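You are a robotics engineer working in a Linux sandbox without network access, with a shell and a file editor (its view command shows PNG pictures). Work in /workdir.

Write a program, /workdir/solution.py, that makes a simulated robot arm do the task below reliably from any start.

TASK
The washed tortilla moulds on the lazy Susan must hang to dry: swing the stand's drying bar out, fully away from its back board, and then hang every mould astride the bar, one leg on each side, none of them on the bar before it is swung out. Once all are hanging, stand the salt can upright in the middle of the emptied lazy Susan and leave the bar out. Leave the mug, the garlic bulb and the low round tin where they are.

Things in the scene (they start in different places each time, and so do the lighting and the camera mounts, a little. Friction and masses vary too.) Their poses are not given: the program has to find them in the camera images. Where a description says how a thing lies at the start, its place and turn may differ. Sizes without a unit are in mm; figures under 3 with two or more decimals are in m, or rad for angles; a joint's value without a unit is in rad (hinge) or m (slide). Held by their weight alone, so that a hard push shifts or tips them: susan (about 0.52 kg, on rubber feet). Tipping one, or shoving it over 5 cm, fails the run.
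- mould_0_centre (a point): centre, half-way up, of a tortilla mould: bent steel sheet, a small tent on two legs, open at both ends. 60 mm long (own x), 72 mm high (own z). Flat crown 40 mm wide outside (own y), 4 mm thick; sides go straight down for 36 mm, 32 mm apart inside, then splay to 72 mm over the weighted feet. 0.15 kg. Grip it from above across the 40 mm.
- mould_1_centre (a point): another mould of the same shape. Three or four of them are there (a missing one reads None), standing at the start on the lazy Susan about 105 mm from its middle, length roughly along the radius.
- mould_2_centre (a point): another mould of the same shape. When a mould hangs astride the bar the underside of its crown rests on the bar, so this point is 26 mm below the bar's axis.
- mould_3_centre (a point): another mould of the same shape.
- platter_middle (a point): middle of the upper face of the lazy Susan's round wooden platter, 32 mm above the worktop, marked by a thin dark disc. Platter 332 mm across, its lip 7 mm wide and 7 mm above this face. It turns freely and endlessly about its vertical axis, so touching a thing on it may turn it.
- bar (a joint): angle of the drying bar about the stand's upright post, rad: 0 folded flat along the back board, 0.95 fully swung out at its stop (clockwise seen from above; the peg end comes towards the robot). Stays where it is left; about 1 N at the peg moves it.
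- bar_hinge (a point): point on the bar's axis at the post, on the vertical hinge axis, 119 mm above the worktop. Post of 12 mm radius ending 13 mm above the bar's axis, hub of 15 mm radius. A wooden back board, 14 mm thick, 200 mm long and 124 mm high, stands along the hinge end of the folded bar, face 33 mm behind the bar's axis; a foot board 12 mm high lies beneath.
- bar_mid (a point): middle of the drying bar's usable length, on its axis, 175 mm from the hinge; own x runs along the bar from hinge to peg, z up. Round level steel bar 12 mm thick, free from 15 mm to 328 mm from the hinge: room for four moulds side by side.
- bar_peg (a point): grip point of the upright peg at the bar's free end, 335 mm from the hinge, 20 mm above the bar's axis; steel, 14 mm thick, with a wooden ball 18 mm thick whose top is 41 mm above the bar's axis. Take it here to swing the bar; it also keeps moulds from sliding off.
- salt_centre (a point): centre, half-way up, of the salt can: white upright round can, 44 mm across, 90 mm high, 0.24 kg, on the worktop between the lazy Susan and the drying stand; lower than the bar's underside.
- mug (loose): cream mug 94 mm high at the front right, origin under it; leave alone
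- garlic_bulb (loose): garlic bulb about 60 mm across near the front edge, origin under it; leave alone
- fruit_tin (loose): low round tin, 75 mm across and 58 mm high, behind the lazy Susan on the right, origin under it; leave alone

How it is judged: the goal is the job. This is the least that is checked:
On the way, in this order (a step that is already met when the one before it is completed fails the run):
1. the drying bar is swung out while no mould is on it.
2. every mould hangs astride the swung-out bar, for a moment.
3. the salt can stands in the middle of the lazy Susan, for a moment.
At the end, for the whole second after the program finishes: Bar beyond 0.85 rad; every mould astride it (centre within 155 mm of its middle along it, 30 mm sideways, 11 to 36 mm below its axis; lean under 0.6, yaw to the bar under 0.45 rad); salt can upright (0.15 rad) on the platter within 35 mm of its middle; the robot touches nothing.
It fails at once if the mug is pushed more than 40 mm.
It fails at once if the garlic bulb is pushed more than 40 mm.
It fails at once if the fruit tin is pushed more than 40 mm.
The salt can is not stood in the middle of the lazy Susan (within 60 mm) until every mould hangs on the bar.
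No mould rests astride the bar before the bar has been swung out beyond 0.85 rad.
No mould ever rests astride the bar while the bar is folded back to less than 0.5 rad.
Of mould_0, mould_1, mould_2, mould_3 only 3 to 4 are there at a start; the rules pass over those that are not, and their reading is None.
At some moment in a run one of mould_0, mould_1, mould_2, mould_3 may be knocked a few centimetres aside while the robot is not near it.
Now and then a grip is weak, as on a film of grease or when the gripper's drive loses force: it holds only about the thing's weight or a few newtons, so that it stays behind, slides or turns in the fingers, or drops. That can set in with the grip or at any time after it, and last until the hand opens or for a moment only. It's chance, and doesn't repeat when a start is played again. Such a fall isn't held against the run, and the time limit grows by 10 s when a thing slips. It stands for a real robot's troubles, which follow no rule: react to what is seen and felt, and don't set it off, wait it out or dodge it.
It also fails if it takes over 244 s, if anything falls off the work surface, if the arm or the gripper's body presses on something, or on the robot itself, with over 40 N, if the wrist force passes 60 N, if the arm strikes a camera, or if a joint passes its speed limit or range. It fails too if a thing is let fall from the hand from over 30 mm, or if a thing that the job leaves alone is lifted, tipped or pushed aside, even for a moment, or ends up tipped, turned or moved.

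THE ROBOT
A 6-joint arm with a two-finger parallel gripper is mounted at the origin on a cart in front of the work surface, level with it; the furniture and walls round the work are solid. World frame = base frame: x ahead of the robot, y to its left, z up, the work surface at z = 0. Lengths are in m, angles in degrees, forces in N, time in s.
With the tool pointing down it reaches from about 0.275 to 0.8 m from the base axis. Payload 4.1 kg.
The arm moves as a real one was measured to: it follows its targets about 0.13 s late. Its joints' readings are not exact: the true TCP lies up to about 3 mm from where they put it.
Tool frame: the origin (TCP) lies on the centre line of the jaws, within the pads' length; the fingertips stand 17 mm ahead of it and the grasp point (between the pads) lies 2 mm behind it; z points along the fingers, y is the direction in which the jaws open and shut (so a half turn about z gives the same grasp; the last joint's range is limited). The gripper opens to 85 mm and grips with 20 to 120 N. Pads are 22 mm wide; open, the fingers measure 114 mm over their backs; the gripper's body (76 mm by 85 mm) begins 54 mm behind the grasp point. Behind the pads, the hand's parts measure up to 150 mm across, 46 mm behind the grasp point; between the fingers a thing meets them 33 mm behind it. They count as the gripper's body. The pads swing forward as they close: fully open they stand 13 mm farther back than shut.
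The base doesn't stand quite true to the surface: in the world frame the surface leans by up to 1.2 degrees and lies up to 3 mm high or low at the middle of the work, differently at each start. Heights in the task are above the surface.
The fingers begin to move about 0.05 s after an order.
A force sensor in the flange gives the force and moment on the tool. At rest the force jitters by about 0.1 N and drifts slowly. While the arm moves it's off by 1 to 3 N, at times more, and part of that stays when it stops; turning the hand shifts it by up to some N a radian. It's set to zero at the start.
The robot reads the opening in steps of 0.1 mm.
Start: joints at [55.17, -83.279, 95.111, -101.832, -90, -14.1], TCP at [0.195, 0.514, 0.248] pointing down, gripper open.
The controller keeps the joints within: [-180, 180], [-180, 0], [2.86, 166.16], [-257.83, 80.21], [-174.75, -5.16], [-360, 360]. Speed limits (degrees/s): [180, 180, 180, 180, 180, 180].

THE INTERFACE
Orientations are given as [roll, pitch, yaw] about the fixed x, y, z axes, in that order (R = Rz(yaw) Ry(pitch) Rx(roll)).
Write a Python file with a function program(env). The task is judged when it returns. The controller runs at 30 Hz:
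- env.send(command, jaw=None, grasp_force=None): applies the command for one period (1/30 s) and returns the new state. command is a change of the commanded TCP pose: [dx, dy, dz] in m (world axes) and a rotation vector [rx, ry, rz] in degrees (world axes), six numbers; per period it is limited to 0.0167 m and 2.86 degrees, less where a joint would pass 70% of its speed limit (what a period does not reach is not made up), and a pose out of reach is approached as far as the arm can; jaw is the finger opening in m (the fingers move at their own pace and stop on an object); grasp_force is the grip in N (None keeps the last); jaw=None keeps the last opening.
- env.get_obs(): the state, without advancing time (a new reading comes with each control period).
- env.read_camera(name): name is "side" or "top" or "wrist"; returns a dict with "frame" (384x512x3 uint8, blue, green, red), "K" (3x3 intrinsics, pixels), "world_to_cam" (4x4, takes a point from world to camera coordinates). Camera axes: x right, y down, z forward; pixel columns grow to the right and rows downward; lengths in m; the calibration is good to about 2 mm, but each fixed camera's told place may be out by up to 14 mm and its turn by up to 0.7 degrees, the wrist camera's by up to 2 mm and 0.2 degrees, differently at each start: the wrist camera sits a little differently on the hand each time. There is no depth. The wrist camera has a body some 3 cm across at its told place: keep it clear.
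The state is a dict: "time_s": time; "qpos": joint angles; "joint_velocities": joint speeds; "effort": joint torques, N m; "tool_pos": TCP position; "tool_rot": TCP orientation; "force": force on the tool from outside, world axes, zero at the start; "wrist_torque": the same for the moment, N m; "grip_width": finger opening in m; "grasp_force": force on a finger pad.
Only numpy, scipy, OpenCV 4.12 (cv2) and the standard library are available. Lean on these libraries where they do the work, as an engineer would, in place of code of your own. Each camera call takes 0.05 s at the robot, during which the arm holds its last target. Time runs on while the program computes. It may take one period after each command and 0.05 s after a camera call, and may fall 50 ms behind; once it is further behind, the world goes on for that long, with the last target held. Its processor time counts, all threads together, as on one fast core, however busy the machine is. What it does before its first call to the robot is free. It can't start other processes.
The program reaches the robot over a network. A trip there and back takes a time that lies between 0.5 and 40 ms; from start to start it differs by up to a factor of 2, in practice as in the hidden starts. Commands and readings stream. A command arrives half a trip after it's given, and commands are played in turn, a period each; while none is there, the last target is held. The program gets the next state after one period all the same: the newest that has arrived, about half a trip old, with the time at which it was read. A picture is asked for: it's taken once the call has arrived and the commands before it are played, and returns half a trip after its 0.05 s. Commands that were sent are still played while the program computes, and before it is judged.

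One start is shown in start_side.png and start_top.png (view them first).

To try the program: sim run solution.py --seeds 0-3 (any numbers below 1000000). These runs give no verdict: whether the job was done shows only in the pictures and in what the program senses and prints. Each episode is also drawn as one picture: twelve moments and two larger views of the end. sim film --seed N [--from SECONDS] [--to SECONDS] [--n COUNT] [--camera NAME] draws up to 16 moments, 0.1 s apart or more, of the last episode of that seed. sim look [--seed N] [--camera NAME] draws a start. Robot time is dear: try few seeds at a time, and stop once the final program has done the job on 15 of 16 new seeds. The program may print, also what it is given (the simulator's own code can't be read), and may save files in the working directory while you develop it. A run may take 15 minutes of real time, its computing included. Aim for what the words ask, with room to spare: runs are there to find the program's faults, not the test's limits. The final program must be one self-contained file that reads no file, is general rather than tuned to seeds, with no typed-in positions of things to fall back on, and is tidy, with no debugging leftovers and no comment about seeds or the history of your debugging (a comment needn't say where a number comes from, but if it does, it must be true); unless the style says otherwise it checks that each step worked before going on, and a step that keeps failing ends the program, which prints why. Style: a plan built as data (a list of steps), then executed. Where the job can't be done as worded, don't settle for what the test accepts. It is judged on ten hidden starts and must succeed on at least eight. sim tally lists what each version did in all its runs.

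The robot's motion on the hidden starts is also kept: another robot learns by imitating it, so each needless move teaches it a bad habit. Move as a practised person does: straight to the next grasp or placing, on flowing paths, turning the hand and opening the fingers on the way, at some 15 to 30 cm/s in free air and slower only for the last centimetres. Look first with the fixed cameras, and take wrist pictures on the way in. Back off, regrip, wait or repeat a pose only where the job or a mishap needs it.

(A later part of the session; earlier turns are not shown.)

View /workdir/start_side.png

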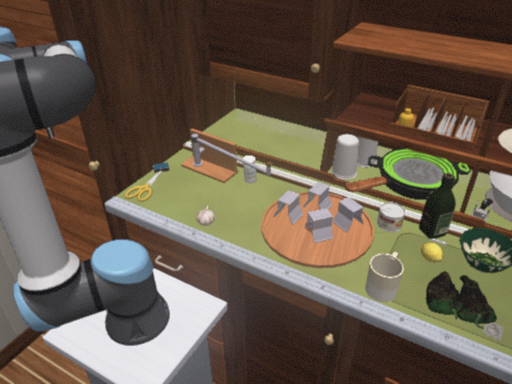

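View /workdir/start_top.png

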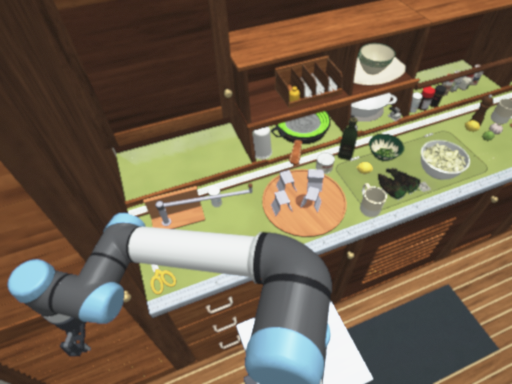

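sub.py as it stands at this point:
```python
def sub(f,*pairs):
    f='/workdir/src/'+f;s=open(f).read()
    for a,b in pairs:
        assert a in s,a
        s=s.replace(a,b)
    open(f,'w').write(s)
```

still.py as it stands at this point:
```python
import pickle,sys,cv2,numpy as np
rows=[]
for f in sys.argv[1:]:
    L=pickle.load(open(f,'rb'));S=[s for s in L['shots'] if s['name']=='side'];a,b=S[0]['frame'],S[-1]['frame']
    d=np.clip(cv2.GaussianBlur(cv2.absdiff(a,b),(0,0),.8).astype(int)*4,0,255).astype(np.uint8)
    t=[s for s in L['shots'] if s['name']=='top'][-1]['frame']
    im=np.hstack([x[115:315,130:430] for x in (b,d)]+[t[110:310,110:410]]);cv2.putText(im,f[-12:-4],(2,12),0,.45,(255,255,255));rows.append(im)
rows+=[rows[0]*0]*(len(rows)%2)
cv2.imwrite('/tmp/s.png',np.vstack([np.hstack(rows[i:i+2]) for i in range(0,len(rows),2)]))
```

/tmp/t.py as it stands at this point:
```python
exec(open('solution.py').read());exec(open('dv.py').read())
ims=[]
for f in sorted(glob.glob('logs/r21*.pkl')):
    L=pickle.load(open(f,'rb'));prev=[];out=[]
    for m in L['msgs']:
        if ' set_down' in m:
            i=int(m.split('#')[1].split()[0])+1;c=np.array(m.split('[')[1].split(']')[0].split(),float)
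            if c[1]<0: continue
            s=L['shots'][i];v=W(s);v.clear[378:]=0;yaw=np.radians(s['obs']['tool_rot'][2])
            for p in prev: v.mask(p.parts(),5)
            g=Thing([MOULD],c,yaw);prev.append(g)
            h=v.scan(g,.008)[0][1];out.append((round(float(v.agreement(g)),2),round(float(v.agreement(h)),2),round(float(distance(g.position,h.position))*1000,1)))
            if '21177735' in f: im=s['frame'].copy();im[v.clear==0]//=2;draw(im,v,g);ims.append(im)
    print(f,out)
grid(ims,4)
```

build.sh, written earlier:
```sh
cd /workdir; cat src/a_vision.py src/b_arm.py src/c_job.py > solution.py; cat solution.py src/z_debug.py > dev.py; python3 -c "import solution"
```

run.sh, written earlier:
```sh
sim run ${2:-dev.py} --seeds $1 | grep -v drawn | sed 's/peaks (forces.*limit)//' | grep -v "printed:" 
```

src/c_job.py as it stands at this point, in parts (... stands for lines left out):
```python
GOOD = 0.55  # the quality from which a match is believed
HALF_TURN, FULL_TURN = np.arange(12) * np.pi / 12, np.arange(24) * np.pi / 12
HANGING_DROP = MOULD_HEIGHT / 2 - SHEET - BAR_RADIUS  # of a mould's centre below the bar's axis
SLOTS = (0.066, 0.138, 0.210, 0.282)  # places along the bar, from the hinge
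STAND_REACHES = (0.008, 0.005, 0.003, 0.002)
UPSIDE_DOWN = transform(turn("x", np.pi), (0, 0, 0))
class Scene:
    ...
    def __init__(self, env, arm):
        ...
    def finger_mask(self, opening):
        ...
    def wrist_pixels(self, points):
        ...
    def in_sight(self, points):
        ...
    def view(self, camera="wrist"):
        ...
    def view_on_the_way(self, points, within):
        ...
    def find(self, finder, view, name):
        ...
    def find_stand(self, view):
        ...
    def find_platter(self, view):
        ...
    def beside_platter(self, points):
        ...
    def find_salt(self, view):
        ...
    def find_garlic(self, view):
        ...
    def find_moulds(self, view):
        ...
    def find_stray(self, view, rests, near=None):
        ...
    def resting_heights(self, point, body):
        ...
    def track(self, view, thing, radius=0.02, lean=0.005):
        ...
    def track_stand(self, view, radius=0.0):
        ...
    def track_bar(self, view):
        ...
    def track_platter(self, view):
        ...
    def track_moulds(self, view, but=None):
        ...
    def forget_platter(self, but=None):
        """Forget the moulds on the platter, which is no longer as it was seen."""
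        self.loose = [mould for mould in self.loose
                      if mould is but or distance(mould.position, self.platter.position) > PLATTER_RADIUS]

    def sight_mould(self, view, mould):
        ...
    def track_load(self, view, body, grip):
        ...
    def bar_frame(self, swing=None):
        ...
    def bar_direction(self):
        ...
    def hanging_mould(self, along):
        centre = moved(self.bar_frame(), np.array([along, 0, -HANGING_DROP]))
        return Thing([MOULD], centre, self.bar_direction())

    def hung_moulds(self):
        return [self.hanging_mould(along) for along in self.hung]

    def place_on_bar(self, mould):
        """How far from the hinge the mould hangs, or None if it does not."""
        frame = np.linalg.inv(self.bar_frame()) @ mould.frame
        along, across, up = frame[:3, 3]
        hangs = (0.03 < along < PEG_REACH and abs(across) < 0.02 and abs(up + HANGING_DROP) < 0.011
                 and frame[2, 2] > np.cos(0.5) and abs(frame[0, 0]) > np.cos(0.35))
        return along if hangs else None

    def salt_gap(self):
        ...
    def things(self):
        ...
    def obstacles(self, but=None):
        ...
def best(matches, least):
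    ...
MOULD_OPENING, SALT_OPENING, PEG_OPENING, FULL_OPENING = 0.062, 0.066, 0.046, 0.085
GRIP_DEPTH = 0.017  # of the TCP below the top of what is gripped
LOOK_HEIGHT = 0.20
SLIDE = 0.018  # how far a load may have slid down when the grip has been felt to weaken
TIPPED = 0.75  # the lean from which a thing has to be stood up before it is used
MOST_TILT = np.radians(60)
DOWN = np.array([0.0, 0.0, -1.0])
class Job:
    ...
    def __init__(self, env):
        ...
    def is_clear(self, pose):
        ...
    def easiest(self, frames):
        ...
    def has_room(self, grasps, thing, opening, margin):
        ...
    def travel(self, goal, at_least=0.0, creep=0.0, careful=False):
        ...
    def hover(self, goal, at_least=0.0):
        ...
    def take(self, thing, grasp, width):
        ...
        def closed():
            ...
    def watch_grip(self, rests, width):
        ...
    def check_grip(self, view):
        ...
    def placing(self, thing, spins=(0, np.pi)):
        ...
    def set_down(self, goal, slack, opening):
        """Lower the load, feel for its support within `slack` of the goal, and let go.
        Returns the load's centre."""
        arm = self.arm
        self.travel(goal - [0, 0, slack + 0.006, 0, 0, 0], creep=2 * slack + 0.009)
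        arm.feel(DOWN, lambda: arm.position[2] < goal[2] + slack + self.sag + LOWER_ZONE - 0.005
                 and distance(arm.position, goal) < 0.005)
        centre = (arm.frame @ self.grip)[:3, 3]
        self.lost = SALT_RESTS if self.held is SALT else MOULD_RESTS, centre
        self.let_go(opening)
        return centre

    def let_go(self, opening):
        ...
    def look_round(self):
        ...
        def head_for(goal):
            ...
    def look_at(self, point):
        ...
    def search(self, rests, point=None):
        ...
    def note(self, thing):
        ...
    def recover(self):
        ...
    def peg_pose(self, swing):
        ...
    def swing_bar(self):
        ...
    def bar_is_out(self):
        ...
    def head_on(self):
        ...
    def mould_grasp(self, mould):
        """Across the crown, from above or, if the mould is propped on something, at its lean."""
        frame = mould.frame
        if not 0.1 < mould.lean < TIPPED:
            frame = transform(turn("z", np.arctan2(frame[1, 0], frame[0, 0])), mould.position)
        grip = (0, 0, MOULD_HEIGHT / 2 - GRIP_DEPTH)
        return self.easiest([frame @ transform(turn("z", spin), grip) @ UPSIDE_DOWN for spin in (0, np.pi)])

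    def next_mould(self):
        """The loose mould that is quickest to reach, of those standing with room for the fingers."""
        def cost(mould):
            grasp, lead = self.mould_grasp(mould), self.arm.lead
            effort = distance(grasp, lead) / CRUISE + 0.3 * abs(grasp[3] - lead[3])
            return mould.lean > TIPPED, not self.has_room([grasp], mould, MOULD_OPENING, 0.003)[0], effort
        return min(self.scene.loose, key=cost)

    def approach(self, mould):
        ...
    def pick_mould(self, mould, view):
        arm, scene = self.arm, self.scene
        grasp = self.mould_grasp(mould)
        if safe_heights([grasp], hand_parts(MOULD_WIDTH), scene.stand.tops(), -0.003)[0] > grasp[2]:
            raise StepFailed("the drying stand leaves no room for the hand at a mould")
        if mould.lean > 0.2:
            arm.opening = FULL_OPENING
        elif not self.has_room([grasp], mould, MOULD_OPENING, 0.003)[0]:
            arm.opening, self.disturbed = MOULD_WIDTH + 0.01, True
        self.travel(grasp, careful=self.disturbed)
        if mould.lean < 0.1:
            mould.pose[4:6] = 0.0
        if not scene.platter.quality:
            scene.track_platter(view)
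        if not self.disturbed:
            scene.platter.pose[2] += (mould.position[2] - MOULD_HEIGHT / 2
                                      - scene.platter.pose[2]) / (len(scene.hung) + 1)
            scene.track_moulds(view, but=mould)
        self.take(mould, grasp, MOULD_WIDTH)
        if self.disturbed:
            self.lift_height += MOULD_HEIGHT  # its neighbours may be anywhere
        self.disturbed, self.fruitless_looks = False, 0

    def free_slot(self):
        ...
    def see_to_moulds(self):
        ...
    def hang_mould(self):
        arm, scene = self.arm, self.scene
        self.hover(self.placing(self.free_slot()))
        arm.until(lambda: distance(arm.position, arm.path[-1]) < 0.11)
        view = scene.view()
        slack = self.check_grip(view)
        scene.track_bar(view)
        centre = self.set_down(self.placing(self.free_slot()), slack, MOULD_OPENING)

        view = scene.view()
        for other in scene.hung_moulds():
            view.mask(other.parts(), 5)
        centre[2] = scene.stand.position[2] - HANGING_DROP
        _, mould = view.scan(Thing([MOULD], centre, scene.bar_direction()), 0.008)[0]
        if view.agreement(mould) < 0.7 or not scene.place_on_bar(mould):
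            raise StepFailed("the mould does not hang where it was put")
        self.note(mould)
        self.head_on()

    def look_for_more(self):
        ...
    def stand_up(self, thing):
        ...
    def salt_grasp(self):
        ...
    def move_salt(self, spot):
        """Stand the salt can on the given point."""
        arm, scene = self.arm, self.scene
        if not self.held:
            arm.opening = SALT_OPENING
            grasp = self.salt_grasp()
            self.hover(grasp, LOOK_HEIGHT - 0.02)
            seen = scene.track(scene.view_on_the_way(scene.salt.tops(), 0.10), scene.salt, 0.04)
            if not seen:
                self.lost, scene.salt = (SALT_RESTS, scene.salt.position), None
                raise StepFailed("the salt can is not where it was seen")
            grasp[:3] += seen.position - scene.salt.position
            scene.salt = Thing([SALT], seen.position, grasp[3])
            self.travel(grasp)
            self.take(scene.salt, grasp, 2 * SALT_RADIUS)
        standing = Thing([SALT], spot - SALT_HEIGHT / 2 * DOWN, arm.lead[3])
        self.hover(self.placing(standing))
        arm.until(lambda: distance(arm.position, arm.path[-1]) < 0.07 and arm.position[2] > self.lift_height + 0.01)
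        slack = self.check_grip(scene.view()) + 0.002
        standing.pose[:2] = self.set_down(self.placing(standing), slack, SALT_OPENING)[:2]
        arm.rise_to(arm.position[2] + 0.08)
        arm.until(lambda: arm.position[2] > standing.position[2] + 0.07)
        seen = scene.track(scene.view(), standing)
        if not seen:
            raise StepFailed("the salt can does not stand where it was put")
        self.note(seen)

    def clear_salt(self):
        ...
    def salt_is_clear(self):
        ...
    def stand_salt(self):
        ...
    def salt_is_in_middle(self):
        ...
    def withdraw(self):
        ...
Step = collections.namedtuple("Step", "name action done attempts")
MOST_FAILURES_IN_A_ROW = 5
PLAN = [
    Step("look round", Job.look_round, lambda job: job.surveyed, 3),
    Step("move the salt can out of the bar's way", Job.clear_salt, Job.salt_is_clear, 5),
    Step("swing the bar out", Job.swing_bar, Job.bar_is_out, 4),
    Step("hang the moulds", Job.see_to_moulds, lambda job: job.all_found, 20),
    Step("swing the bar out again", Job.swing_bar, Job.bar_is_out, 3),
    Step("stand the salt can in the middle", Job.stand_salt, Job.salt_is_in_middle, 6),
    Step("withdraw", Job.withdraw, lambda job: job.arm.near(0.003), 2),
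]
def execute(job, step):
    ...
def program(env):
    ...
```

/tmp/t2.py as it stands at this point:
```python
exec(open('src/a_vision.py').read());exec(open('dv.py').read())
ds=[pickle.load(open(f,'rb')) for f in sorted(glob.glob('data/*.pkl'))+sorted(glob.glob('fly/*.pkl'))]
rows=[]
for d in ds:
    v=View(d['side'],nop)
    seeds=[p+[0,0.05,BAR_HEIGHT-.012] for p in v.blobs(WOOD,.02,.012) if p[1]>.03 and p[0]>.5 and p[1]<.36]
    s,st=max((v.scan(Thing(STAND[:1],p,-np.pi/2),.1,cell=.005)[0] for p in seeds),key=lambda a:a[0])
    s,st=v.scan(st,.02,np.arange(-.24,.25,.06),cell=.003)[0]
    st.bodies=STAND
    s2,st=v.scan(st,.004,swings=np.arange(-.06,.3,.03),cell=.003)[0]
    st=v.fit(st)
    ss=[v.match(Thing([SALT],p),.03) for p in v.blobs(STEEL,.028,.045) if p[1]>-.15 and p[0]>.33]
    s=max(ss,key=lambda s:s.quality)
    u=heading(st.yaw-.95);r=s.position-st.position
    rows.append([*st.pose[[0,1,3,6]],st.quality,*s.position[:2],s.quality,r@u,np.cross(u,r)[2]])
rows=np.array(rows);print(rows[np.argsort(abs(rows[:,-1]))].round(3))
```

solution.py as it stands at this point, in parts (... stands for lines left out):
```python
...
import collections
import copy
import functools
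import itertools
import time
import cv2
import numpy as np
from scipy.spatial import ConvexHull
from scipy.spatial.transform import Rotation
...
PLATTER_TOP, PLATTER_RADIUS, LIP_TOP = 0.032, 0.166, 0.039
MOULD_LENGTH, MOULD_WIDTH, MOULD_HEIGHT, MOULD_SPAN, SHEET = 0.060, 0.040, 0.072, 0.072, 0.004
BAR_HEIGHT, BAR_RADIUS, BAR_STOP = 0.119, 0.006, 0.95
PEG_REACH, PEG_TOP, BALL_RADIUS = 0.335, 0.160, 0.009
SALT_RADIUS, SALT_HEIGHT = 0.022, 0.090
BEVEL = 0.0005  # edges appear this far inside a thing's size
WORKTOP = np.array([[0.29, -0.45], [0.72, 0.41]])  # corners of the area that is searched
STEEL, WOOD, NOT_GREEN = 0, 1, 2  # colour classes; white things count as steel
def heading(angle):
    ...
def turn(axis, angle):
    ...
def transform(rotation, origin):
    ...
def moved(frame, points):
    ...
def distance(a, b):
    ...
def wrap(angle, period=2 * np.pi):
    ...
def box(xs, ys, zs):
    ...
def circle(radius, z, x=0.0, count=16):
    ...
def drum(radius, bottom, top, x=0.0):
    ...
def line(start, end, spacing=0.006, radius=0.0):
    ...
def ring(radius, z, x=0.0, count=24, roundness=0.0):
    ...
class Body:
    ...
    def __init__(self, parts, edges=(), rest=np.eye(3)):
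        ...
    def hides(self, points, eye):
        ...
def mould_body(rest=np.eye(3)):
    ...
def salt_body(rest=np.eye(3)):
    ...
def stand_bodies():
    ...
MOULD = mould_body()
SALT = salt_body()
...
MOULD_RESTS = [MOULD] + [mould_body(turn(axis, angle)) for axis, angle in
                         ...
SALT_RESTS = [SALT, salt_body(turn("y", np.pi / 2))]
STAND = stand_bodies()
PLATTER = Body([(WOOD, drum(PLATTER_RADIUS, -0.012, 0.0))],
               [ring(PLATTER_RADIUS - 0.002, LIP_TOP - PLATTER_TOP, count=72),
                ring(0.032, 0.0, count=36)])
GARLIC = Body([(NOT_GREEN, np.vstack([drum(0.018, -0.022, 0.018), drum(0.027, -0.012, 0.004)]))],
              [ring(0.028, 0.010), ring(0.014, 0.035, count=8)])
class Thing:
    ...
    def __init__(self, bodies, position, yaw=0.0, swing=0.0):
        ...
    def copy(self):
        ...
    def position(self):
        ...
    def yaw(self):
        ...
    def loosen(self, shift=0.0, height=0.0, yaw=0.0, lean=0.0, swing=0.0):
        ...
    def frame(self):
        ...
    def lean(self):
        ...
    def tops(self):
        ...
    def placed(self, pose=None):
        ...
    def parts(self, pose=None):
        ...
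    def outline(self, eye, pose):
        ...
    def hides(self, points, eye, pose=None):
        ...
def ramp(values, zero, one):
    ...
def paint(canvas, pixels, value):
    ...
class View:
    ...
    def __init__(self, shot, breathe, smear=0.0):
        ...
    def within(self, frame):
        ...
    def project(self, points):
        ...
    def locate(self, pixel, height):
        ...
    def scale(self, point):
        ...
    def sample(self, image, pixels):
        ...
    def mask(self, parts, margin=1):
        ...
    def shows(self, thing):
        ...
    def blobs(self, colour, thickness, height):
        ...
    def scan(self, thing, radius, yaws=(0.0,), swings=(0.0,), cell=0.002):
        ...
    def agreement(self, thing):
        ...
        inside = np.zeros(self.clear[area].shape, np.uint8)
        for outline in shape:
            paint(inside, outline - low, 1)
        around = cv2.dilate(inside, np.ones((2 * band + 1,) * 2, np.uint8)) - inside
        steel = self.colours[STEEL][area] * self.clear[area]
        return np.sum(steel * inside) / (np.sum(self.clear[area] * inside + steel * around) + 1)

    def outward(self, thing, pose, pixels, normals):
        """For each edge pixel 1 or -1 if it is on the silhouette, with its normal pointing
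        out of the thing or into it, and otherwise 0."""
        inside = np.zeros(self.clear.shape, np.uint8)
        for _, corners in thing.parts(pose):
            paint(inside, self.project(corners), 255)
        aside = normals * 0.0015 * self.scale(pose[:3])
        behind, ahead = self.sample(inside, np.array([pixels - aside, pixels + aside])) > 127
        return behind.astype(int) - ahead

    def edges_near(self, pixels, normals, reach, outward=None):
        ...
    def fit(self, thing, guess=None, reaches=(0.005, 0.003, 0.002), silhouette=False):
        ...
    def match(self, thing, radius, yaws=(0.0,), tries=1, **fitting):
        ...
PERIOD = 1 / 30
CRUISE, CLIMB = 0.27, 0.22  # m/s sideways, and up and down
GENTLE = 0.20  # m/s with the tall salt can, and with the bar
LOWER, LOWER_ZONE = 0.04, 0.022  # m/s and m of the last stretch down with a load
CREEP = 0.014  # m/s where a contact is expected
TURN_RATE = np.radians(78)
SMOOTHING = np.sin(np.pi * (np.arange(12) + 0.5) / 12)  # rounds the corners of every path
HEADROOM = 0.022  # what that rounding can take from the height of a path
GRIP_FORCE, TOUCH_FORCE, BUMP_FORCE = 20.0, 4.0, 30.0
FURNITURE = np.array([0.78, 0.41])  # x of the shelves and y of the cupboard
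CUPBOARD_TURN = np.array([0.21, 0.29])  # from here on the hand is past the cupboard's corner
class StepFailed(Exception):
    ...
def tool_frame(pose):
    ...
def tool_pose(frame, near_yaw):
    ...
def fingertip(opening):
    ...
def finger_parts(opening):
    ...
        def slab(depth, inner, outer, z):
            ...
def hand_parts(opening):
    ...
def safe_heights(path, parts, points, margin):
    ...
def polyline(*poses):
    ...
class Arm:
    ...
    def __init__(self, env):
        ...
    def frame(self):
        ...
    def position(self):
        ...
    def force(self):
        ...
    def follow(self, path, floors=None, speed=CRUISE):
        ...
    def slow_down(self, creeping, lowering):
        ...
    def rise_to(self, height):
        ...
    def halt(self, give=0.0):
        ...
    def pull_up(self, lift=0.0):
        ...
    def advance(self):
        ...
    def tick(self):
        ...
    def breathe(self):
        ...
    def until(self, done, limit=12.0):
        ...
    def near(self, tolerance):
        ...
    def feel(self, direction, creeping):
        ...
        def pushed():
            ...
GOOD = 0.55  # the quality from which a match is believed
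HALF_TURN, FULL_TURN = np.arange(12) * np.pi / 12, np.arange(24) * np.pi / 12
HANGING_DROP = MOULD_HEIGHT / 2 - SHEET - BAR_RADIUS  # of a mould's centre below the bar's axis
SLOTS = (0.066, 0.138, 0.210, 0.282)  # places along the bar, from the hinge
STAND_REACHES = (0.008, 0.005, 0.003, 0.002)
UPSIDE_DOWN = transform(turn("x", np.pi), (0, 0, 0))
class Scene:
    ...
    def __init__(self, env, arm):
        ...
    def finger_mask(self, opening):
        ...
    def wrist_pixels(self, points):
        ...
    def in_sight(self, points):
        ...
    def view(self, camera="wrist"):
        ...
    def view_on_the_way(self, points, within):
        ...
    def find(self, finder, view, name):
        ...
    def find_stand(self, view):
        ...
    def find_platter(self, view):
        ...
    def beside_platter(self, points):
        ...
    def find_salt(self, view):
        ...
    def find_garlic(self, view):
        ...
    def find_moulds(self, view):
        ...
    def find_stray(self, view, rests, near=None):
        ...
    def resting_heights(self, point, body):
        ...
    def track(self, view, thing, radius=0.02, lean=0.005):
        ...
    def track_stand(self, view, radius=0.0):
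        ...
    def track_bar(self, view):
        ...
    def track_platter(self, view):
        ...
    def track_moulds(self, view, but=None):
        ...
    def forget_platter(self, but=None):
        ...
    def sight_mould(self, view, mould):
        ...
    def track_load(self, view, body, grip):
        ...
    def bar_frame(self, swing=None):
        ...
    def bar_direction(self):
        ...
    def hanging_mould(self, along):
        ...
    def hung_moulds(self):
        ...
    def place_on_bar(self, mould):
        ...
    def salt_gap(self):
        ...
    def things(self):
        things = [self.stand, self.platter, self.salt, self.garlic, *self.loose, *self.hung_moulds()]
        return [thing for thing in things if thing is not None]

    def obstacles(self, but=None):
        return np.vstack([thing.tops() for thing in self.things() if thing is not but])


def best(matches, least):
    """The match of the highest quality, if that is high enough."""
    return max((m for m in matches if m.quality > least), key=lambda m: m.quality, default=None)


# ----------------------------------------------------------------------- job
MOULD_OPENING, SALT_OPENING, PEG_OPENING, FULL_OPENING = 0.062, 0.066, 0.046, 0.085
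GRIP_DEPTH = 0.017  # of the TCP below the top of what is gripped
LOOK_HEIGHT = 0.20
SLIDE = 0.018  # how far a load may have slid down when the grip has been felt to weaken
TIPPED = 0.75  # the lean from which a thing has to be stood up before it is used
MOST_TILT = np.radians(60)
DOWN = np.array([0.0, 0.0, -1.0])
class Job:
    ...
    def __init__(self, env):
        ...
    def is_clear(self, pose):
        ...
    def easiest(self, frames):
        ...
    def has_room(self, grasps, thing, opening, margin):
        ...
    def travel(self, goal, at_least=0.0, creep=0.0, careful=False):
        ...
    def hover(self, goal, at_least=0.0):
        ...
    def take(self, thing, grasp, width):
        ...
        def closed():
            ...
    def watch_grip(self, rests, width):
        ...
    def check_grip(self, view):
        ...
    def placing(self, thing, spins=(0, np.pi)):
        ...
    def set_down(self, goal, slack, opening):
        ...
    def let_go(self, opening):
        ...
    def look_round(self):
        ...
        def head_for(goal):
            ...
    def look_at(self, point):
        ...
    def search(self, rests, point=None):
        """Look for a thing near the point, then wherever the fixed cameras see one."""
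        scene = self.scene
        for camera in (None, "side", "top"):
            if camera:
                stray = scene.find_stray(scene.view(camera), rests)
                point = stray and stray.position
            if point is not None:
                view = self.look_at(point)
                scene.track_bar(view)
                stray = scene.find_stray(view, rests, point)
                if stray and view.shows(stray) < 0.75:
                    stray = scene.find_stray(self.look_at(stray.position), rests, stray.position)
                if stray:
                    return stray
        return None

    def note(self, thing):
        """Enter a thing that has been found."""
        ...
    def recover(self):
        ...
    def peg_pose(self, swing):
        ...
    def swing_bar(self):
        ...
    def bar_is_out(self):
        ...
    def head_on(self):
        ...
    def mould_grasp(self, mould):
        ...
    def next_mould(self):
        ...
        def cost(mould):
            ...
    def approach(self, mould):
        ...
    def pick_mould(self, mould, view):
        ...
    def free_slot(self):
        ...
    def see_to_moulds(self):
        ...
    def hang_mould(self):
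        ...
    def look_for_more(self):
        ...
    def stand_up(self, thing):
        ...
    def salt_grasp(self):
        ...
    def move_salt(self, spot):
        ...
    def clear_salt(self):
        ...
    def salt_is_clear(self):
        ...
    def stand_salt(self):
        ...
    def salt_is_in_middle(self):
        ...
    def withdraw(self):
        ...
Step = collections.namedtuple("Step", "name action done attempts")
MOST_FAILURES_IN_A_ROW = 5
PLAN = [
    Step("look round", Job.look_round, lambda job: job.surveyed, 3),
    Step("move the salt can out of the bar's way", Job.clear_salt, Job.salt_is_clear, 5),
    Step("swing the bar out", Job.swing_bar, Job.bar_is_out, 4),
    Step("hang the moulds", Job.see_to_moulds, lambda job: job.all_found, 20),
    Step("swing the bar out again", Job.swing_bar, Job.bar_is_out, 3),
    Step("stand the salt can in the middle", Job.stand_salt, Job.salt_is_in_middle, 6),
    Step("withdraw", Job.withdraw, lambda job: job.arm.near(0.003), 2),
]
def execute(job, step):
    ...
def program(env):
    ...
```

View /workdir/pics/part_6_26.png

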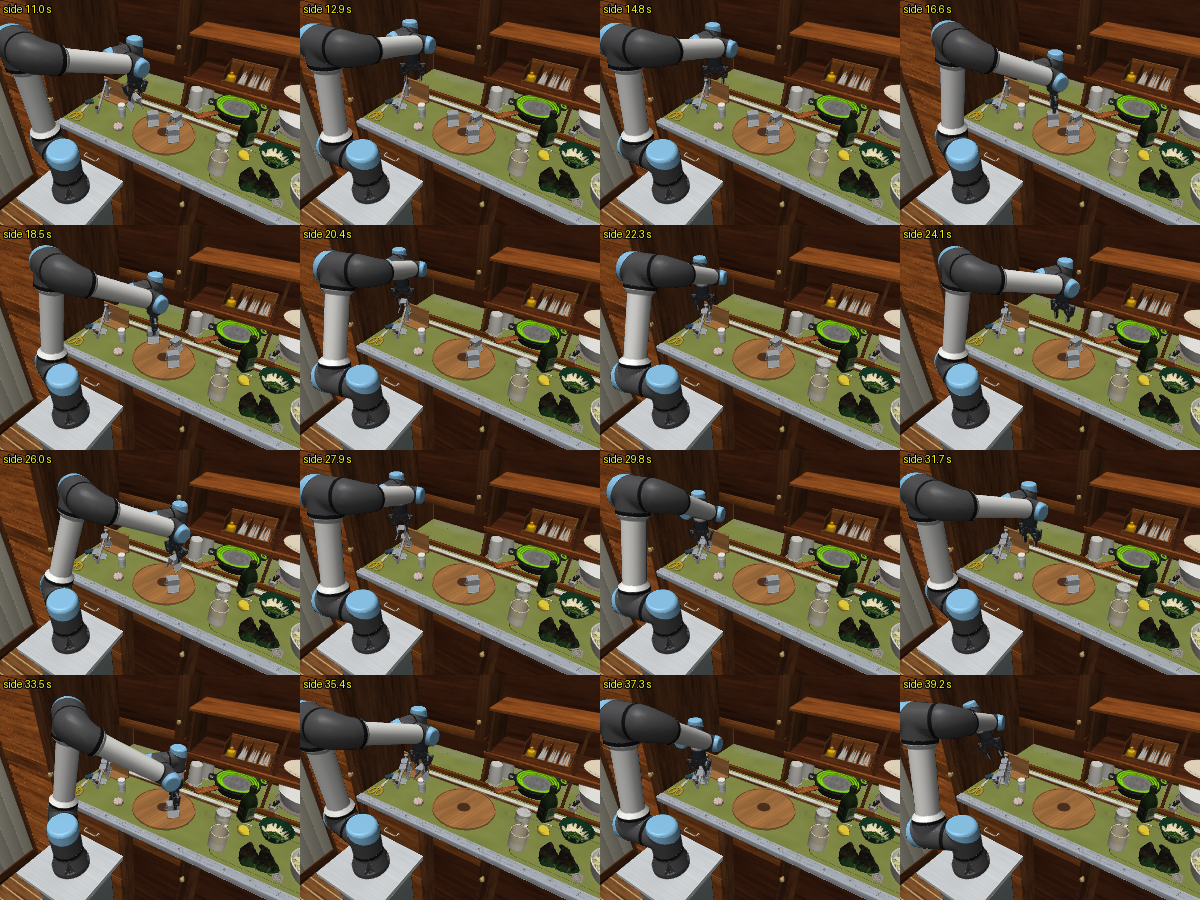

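```bash
cd /workdir; python3 - <<'E'
from sub import sub
sub('c_job.py',
('''        frame = mould.frame
        if not 0.1 < mould.lean < TIPPED:
            frame = transform(turn("z", np.arctan2(frame[1, 0], frame[0, 0])), mould.position)
        grip = (0, 0, MOULD_HEIGHT / 2 - GRIP_DEPTH)
        return self.easiest([frame @ transform(turn("z", spin), grip) @ UPSIDE_DOWN for spin in (0, np.pi)])
''','''        def across(frame):
            grip = (0, 0, MOULD_HEIGHT / 2 - GRIP_DEPTH)
            return self.easiest([frame @ transform(turn("z", spin), grip) @ UPSIDE_DOWN
                                 for spin in (0, np.pi)])

        frame = mould.frame
        if 0.1 < mould.lean < TIPPED and self.is_clear(across(frame)):
            return across(frame)
        return across(transform(turn("z", np.arctan2(frame[1, 0], frame[0, 0])), mould.position))
'''),
('''        """The loose mould that is quickest to reach, of those standing with room for the fingers."""
''','''        """Of the loose moulds that stand with room for the fingers, one that has left the
        platter, or else the quickest to reach."""
'''),
('''            return mould.lean > TIPPED, not self.has_room([grasp], mould, MOULD_OPENING, 0.003)[0], effort
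''','''            cramped = not self.has_room([grasp], mould, MOULD_OPENING, 0.003)[0]
            return mould.lean > TIPPED, self.scene.on_platter(mould), cramped, effort
'''),
('''        self.loose = [mould for mould in self.loose
                      if mould is but or distance(mould.position, self.platter.position) > PLATTER_RADIUS]
''','''        self.loose = [mould for mould in self.loose if mould is but or not self.on_platter(mould)]
'''),
('''    def place_on_bar(self, mould):''','''    def on_platter(self, thing):
        return distance(thing.position, self.platter.position) < PLATTER_RADIUS

    def place_on_bar(self, mould):'''),
('''        if not self.disturbed:
            scene.platter.pose[2]''','''        if not self.disturbed and scene.on_platter(mould):
            scene.platter.pose[2]'''),
('''        centre = (arm.frame @ self.grip)[:3, 3]
        self.lost = SALT''','''        centre = (arm.frame @ self.grip)[:3, 3] + np.clip(arm.position[2] - goal[2], 0, self.sag) * DOWN
        self.lost = SALT'''),
('''        centre[2] = scene.stand.position[2] - HANGING_DROP
        _, mould = view.scan(Thing([MOULD], centre, scene.bar_direction()), 0.008)[0]
        if view.agreement(mould) < 0.7 or not scene.place_on_bar(mould):
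''','''        mould = Thing([MOULD], centre, scene.bar_direction())
        if view.agreement(view.scan(mould, 0.008)[0][1]) < 0.7 or not scene.place_on_bar(mould):
'''),
('''        standing.pose[:2] = self.set_down(self.placing(standing), slack, SALT_OPENING)[:2]
''','''        standing.pose[:3] = self.set_down(self.placing(standing), slack, SALT_OPENING)
'''),
('''        if safe_heights([grasp], hand_parts(MOULD_WIDTH), scene.stand.tops(), -0.003)[0] > grasp[2]:
''','''        overhead = np.vstack([thing.tops() for thing in (scene.stand, *scene.hung_moulds())])
        if safe_heights([grasp], hand_parts(MOULD_WIDTH), overhead, -0.003)[0] > grasp[2]:
'''))
E
sh build.sh; (cat dev.py; echo "MAXDROPS=1; SALTDROP=True; WHERE=(0.2,0.95)"; cat drop_tail.py) > drop.py; sh run.sh 28-31 drop.py
```

```text
seed 28: ran (44.77 s, 0.23 s of it while the program computed)
  : {'wrist_N': 16.12, 'joint_speed': 0.39}
    Done: 3 moulds hang on the bar and the salt can stands in the middle.
    LOG /workdir/logs/r22286654.pkl
seed 29: ran (45.43 s, 0.14 s of it while the program computed)
  : {'wrist_N': 16.85, 'joint_speed': 0.29}
    Done: 3 moulds hang on the bar and the salt can stands in the middle.
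    LOG /workdir/logs/r22291851.pkl
seed 30: ran (44.68 s, 0.15 s of it while the program computed)
  : {'wrist_N': 16.24, 'joint_speed': 0.39}
    Done: 4 moulds hang on the bar and the salt can stands in the middle.
    LOG /workdir/logs/r22290841.pkl
seed 31: ran (57.76 s, 0.17 s of it while the program computed)
  : {'wrist_N': 14.98, 'joint_speed': 0.44}
    32.9 s, hang the moulds: the load slipped from the fingers
    Done: 4 moulds hang on the bar and the salt can stands in the middle.
    LOG /workdir/logs/r22321914.pkl
4 run
```

```bash
cd /workdir; for f in r22286654 r22291851 r22290841 r22321914; do echo == $f; python3 show.py logs/$f.pkl | grep -v "track_stand\|^.* track " | cut -c1-170 | grep -A7 "FORCED\|slipped"; done; python3 still.py logs/r22286654.pkl logs/r22291851.pkl logs/r22290841.pkl logs/r22321914.pkl logs/r21834289.pkl logs/r21846891.pkl logs/r21864381.pkl logs/r21979354.pkl
```

View /tmp/s.png

```text
== r22286654
5.03 FORCED DROP 0.24 [0.5524 0.1612 0.0897]
5.33 track_load #5 [0.0008 0.0002 0.0438] (np.float64(0.028), np.float64(0.78))
5.33 check_grip #5 0.004 
7.03 feel #5 True (array([0.549 , 0.0682, 0.091 ]), array([-0.7841,  0.5454,  3.5108]))
7.20 set_down #5 [0.5499 0.07   0.0458] 
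7.74 note salt[0.5542 0.0907 0.0468 1.2089 0.0014 0.0027 0.    ] q0.80 lean 0.00 [ 0.186  -0.0848 -0.0731]
7.74 clear_salt #6 None 
7.74 >> swing_bar
== r22291851
42.42 FORCED DROP 0.86 [ 0.4961 -0.1896  0.1256]
42.45 track_load #25 [-0.0004  0.0005  0.0271] (np.float64(0.023), np.float64(0.71))
42.45 check_grip #25 0.004 
42.85 feel #25 True (array([ 0.4935, -0.2319,  0.1265]), array([-0.3353, -0.3437,  8.4574]))
43.02 set_down #25 [ 0.4939 -0.2322  0.0813] 
43.57 note salt[ 0.4979 -0.2236  0.0828  0.6114  0.0052  0.0031  0.    ] q0.69 lean 0.01 [ 0.4204  0.3586 -0.0377]
43.57 stand_salt #26 None 
== r22290841
41.83 FORCED DROP 0.95 [ 0.4673 -0.216   0.1196]
42.10 feel #24 True (array([ 0.4643, -0.2261,  0.1195]), array([-0.3124,  2.1754,  5.7899]))
42.27 set_down #24 [ 0.4654 -0.227   0.0751] 
42.82 note salt[ 0.4648 -0.2259  0.076   0.5465 -0.0035 -0.002   0.    ] q0.70 lean 0.00 [ 0.3791  0.3436 -0.0386]
42.82 stand_salt #25 None 
== r22321914
32.87 !! hang_mould StepFailed('the load slipped from the fingers')
32.87 >> recover
32.87 >> search
33.95 find_stray #20 mould0[ 0.5092 -0.3138  0.0687  0.1196  0.0062 -0.0148  0.    ] q0.90 
33.95 search #20 mould0[ 0.5092 -0.3138  0.0687  0.1196  0.0062 -0.0148  0.    ] q0.90 
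33.95 note mould0[ 0.5092 -0.3138  0.0687  0.1196  0.0062 -0.0148  0.    ] q0.90 lean 0.02 [ 0.4977  0.4005 -0.057 ]
33.95 recover #20 None 
34.17 find_moulds #21 [mould0[ 0.5385 -0.3097  0.069   0.4039  0.0062 -0.011   0.    ] q0.98] 
--
48.78 FORCED DROP 0.72 [ 0.5269 -0.1083  0.1238]
49.13 track_load #35 [0.     0.0021 0.0429] (np.float64(0.036), np.float64(0.75))
49.13 check_grip #35 0.004 
50.73 feel #35 True (array([ 0.5123, -0.2005,  0.1231]), array([-1.4   , -4.3922,  1.9844]))
50.90 set_down #35 [ 0.5116 -0.203   0.0775] 
51.45 note salt[ 0.5154 -0.1782  0.0761 -0.8944  0.003  -0.0102  0.    ] q0.83 lean 0.01 [ 0.4069  0.2999 -0.0462]
51.45 stand_salt #36 None 
51.45 >> stand_salt
```

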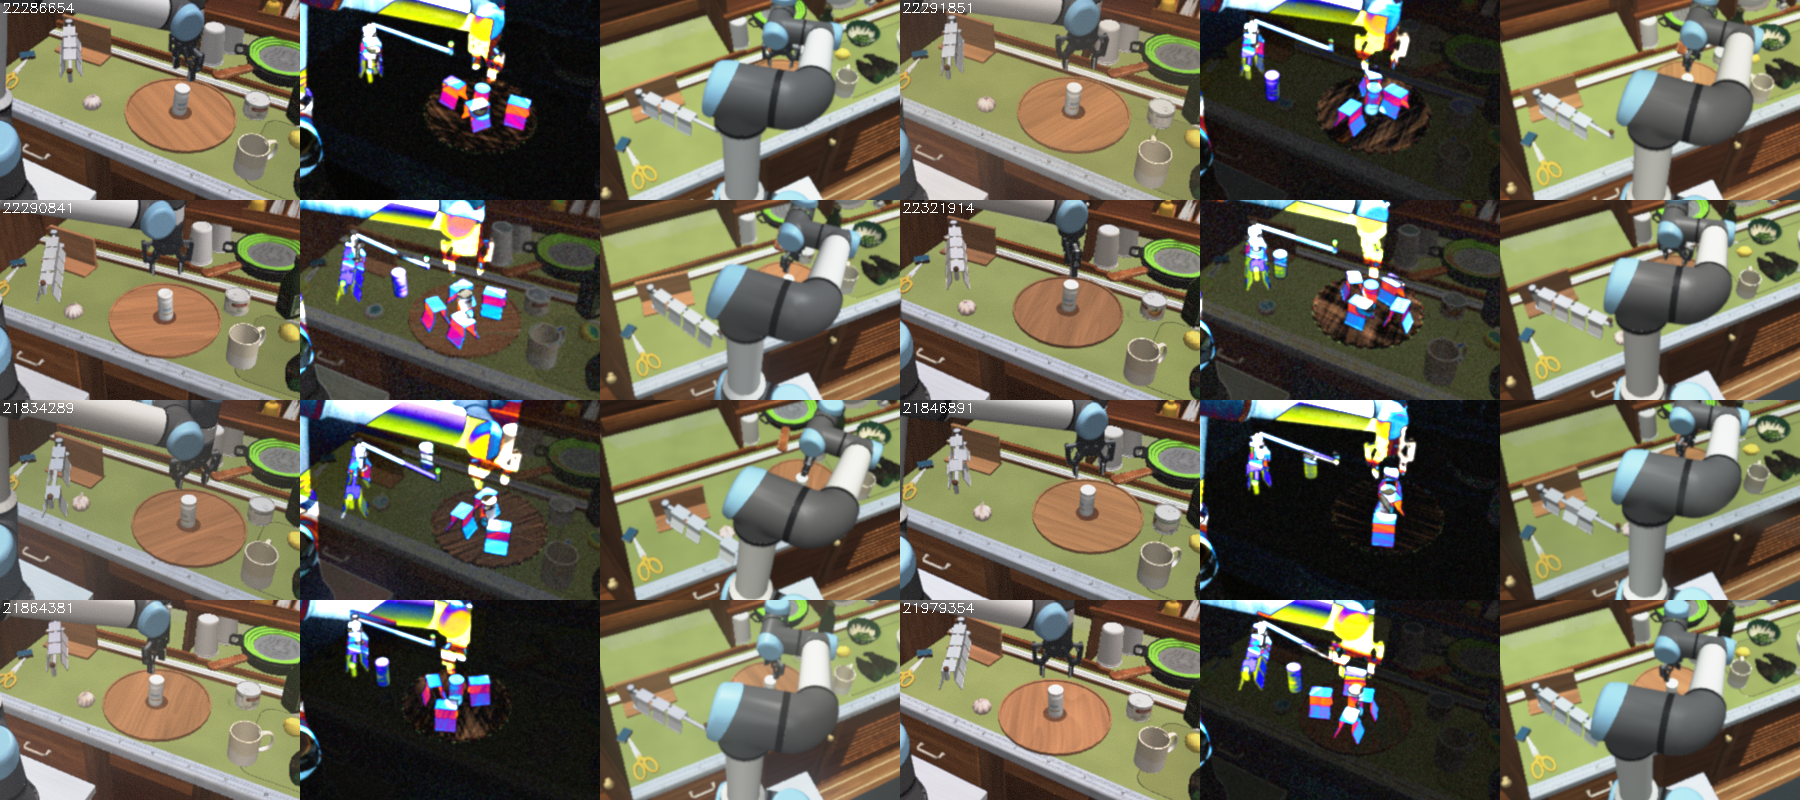

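```bash
cd /workdir; (cat dev.py; echo "MAXDROPS=1; SALTDROP=True; WHERE=(0.25,0.6)"; sed 's/+ 0.14;/+ 0.3;/; s/+ 0.0015/+ 0.012/' drop_tail.py) > drop.py; sh run.sh 32-35 drop.py | tee /tmp/out; for f in $(grep LOG /tmp/out | awk '{print $2}'); do echo == $f; python3 show.py $f | grep -v "track_stand\|^.* track " | cut -c1-170 | grep -A24 "FORCED"; done
```

```text
seed 32: ran (57.94 s, 0.32 s of it while the program computed)
  : {'wrist_N': 17.79, 'joint_speed': 0.56}
    46.3 s, stand the salt can in the middle: the load slipped from the fingers
    Done: 4 moulds hang on the bar and the salt can stands in the middle.
    LOG /workdir/logs/r22470603.pkl
seed 33: ran (59.44 s, 0.21 s of it while the program computed)
  : {'wrist_N': 15.57, 'joint_speed': 0.49}
    17.7 s, hang the moulds: the load slipped from the fingers
    44.2 s, stand the salt can in the middle: the load slipped from the fingers
    Done: 4 moulds hang on the bar and the salt can stands in the middle.
    LOG /workdir/logs/r22559672.pkl
seed 34: ran (38.38 s, 0.19 s of it while the program computed)
  : {'wrist_N': 16.26, 'joint_speed': 0.57}
    30.6 s, stand the salt can in the middle: the load slipped from the fingers
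    Done: 3 moulds hang on the bar and the salt can stands in the middle.
    LOG /workdir/logs/r22436639.pkl
seed 35: ran (40.77 s, 0.17 s of it while the program computed)
  : {'wrist_N': 14.13, 'joint_speed': 0.3}
    33.6 s, stand the salt can in the middle: the load slipped from the fingers
    Done: 3 moulds hang on the bar and the salt can stands in the middle.
    LOG /workdir/logs/r22439725.pkl
4 run
== /workdir/logs/r22470603.pkl
45.81 FORCED DROP 0.5 [ 0.4946 -0.0876  0.131 ]
46.33 !! stand_salt StepFailed('the load slipped from the fingers')
46.33 >> recover
46.33 >> search
47.74 find_stray #30 salt1[ 0.5265 -0.1965  0.0459  5.6531 -0.0268 -0.0375  0.    ] q0.84 
47.74 search #30 salt1[ 0.5265 -0.1965  0.0459  5.6531 -0.0268 -0.0375  0.    ] q0.84 
47.74 note salt1[ 0.5265 -0.1965  0.0459  5.6531 -0.0268 -0.0375  0.    ] q0.84 lean 1.52 [ 0.33    0.3251 -0.077 ]
47.74 recover #30 None 
47.74 >> stand_salt
47.74 >> stand_up
50.54 take #30 None (array([-0.013 ,  0.    ,  0.0199]), 0.042328, 20.207166085601784)
54.41 feel #30 True (array([ 0.4844, -0.2365,  0.098 ]), array([-1.1028, -0.8447,  0.1012]))
54.58 set_down #30 [ 0.4865 -0.232   0.0748] 
54.58 >> recover
54.58 >> search
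56.32 find_stray #31 salt[ 0.481  -0.24    0.0824  0.      0.0158 -0.0279  0.    ] q0.95 
56.32 search #31 salt[ 0.481  -0.24    0.0824  0.      0.0158 -0.0279  0.    ] q0.95 
56.32 note salt[ 0.481  -0.24    0.0824  0.      0.0158 -0.0279  0.    ] q0.95 lean 0.03 [ 0.3923  0.3313 -0.0397]
56.32 recover #31 None 
56.32 stand_up #31 None 
56.32 stand_salt #31 None 
== /workdir/logs/r22559672.pkl
43.71 FORCED DROP 0.29 [0.5982 0.0263 0.1295]
44.21 !! stand_salt StepFailed('the load slipped from the fingers')
44.21 >> recover
44.21 >> search
45.78 find_stray #25 salt1[ 0.6363  0.0547  0.0182  4.1909 -0.0406  0.0233  0.    ] q0.73 
47.03 find_stray #26 salt1[ 0.6352  0.0516  0.0148  4.1859  0.0004 -0.0003  0.    ] q0.79 
47.03 search #26 salt1[ 0.6352  0.0516  0.0148  4.1859  0.0004 -0.0003  0.    ] q0.79 
47.03 note salt1[ 0.6352  0.0516  0.0148  4.1859  0.0004 -0.0003  0.    ] q0.79 lean 1.57 [ 0.1489  0.235  -0.103 ]
47.03 recover #26 None 
47.03 >> stand_salt
47.03 >> stand_up
50.67 take #26 None (array([-0.0174,  0.    ,  0.0158]), 0.040552, 23.23417564854026)
55.67 feel #26 True (array([ 0.5284, -0.1779,  0.1013]), array([-2.4436, -1.9339,  8.0128]))
55.83 set_down #26 [ 0.53   -0.1731  0.0783] 
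55.83 >> recover
55.83 >> search
57.88 find_stray #27 salt[ 0.5303 -0.1769  0.0654  0.2619  0.0093 -0.0077  0.    ] q0.92 
57.88 search #27 salt[ 0.5303 -0.1769  0.0654  0.2619  0.0093 -0.0077  0.    ] q0.92 
57.88 note salt[ 0.5303 -0.1769  0.0654  0.2619  0.0093 -0.0077  0.    ] q0.92 lean 0.01 [ 0.3591  0.3729 -0.0526]
57.88 recover #27 None 
57.88 stand_up #27 None 
57.88 stand_salt #27 None 
== /workdir/logs/r22436639.pkl
30.14 FORCED DROP 0.32 [0.5001 0.0041 0.127 ]
30.64 !! stand_salt StepFailed('the load slipped from the fingers')
30.64 >> recover
30.64 >> search
31.86 find_stray #19 salt[ 0.483  -0.0369  0.0742  0.5236 -0.036   0.0041  0.    ] q0.93 
31.86 search #19 salt[ 0.483  -0.0369  0.0742  0.5236 -0.036   0.0041  0.    ] q0.93 
31.86 note salt[ 0.483  -0.0369  0.0742  0.5236 -0.036   0.0041  0.    ] q0.93 lean 0.04 [ 0.296   0.1889 -0.0418]
31.86 recover #19 None 
31.86 >> stand_salt
33.27 take #20 None (array([-0.   ,  0.   ,  0.023]), 0.042179999999999995, 19.990265602245927)
34.15 track_load #21 [-0.0004  0.0004  0.0264] (np.float64(0.055), np.float64(1.0))
34.15 check_grip #21 0.004 
35.82 feel #21 True (array([ 0.4351, -0.1512,  0.0977]), array([1.2664, 0.9643, 3.9768]))
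35.98 set_down #21 [ 0.4362 -0.1508  0.0713] 
36.62 note salt[ 0.4376 -0.1481  0.0736  0.6347 -0.0011  0.002   0.    ] q0.81 lean 0.00 [ 0.3985  0.2515 -0.0418]
36.62 stand_salt #22 None 
== /workdir/logs/r22439725.pkl
33.02 FORCED DROP 0.53 [ 0.5468 -0.0971  0.1243]
33.47 track_load #19 [ 0.0058 -0.0049  0.0485] (np.float64(0.244), np.float64(0.63))
33.47 check_grip #19 0.004 
33.60 !! feel StepFailed('the load slipped from the fingers')
33.60 !! set_down StepFailed('the load slipped from the fingers')
33.60 !! stand_salt StepFailed('the load slipped from the fingers')
33.60 >> recover
33.60 >> search
34.58 find_stray #20 salt[ 0.5469 -0.1513  0.0738  0.2618  0.0392  0.0316  0.    ] q0.96 
34.58 search #20 salt[ 0.5469 -0.1513  0.0738  0.2618  0.0392  0.0316  0.    ] q0.96 
34.58 note salt[ 0.5469 -0.1513  0.0738  0.2618  0.0392  0.0316  0.    ] q0.96 lean 0.05 [ 0.3256  0.358  -0.046 ]
34.58 recover #20 None 
34.58 >> stand_salt
36.00 take #21 None (array([0.   , 0.   , 0.023]), 0.042476, 19.90055795526132)
36.48 track_load #22 [0.0002 0.0005 0.0273] (np.float64(-0.01), np.float64(0.96))
36.48 check_grip #22 0.004 
38.25 feel #22 True (array([ 0.5195, -0.2123,  0.0966]), array([-1.0964, -0.0192,  2.3974]))
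38.42 set_down #22 [ 0.5197 -0.2128  0.0693] 
39.06 note salt[ 0.52   -0.2145  0.0723  0.5683  0.0099  0.0016  0.    ] q0.81 lean 0.01 [ 0.3823  0.3968 -0.0473]
39.06 stand_salt #23 None
```

```bash
cd /workdir; python3 - <<'E'
import pickle,cv2,numpy as np
ims=[]
for f,ids in (('r22470603',(28,30,31)),('r22559672',(24,26,27))):
    L=pickle.load(open('logs/%s.pkl'%f,'rb'))
    for i in ids:
        s=L['shots'][i]; fits=[x for x in L['fits'] if x[0]==i and x[1].startswith('salt')]
        im=s['frame']
        if fits:
            k,kind,pose,q,p,P=max(fits,key=lambda x:x[3]);u=P@np.r_[pose[:3],1];u=u[:2]/u[2]
        else: u=np.array([256,200])
        ims.append(cv2.resize(cv2.getRectSubPix(im,(220,220),tuple(map(float,u))),None,fx=2.6,fy=2.6,interpolation=cv2.INTER_CUBIC))
cv2.imwrite('/tmp/a.png',np.vstack([np.hstack(ims[:3]),np.hstack(ims[3:])]))
E
```

View /tmp/a.png

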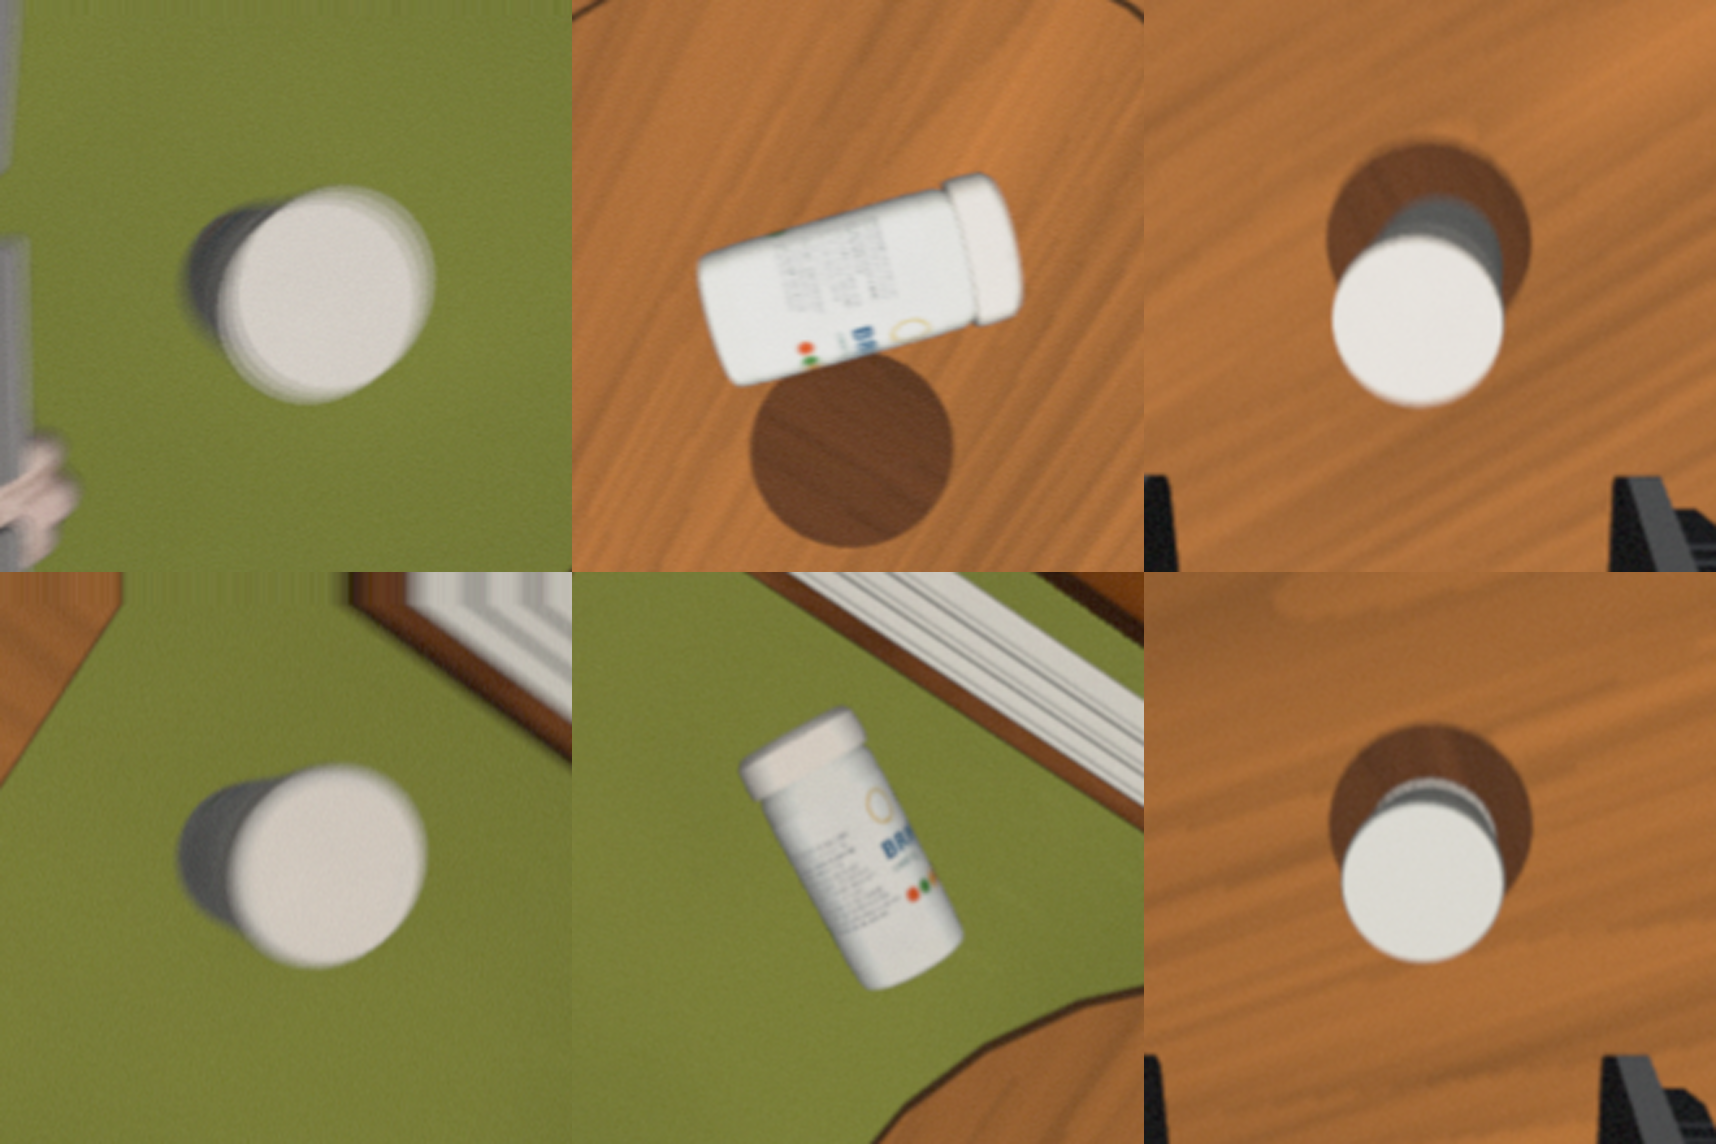

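```bash
cd /workdir; python3 - <<'E'
from sub import sub
sub('a_vision.py',
('''    def outward(self, thing''','''    def breadth(self, point, direction, reach):
        """How much steel colour there is along the line through the point, as a length."""
        points = point + np.outer(np.linspace(-reach, reach, 60), direction)
        return 2 * reach * self.sample(self.colours[STEEL], self.project(points)[None]).mean()

    def outward(self, thing'''))
sub('c_job.py',
('''                if stray and view.shows(stray) < 0.75:
                    stray = scene.find_stray(self.look_at(stray.position), rests, stray.position)
                if stray:
                    return stray
''','''                if stray and view.shows(stray) < 0.75:
                    view = self.look_at(stray.position)
                    stray = scene.find_stray(view, rests, stray.position)
                if stray and stray.bodies[0] is SALT_RESTS[1]:
                    tell_ends_apart(view, stray)
                if stray:
                    return stray
'''),
('''def best(matches, least):''','''def tell_ends_apart(view, salt):
    """Turn a lying can end for end, if its lid, which is wider than its body, is not at its top."""
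    axis = salt.frame[:3, 2]
    top, bottom = (view.breadth(salt.position + end * axis, np.cross(axis, [0, 0, 1]), 0.028)
                   for end in (0.037, -0.037))
    if bottom > top:
        salt.pose[3] += np.pi


def best(matches, least):'''))
E
sh build.sh; cat > /tmp/t.py <<'E'
exec(open('solution.py').read());exec(open('dv.py').read())
for f,i in (('r22470603',30),('r22559672',25),('r22559672',26)):
    L=pickle.load(open('logs/%s.pkl'%f,'rb'));v=W(L['shots'][i])
    k,kind,pose,q,p,P=max([x for x in L['fits'] if x[0]==i and x[1]=='salt1'],key=lambda x:x[3])
    s=Thing([SALT_RESTS[1]],pose[:3]);s.pose=pose.copy();axis=s.frame[:3,2]
    print([v.breadth(s.position+e*axis,np.cross(axis,[0,0,1]),0.028) for e in (.037,-.037)])
E
python3 /tmp/t.py; python3 -m pyflakes solution.py 2>&1 | head; awk 'length>110' solution.py | wc -l; awk 'length>100' solution.py | wc -l
```

```text
[np.float32(0.04403942), np.float32(0.04280093)]
[np.float32(0.040841386), np.float32(0.0)]
[np.float32(0.041347396), np.float32(0.04380302)]
1
24
```

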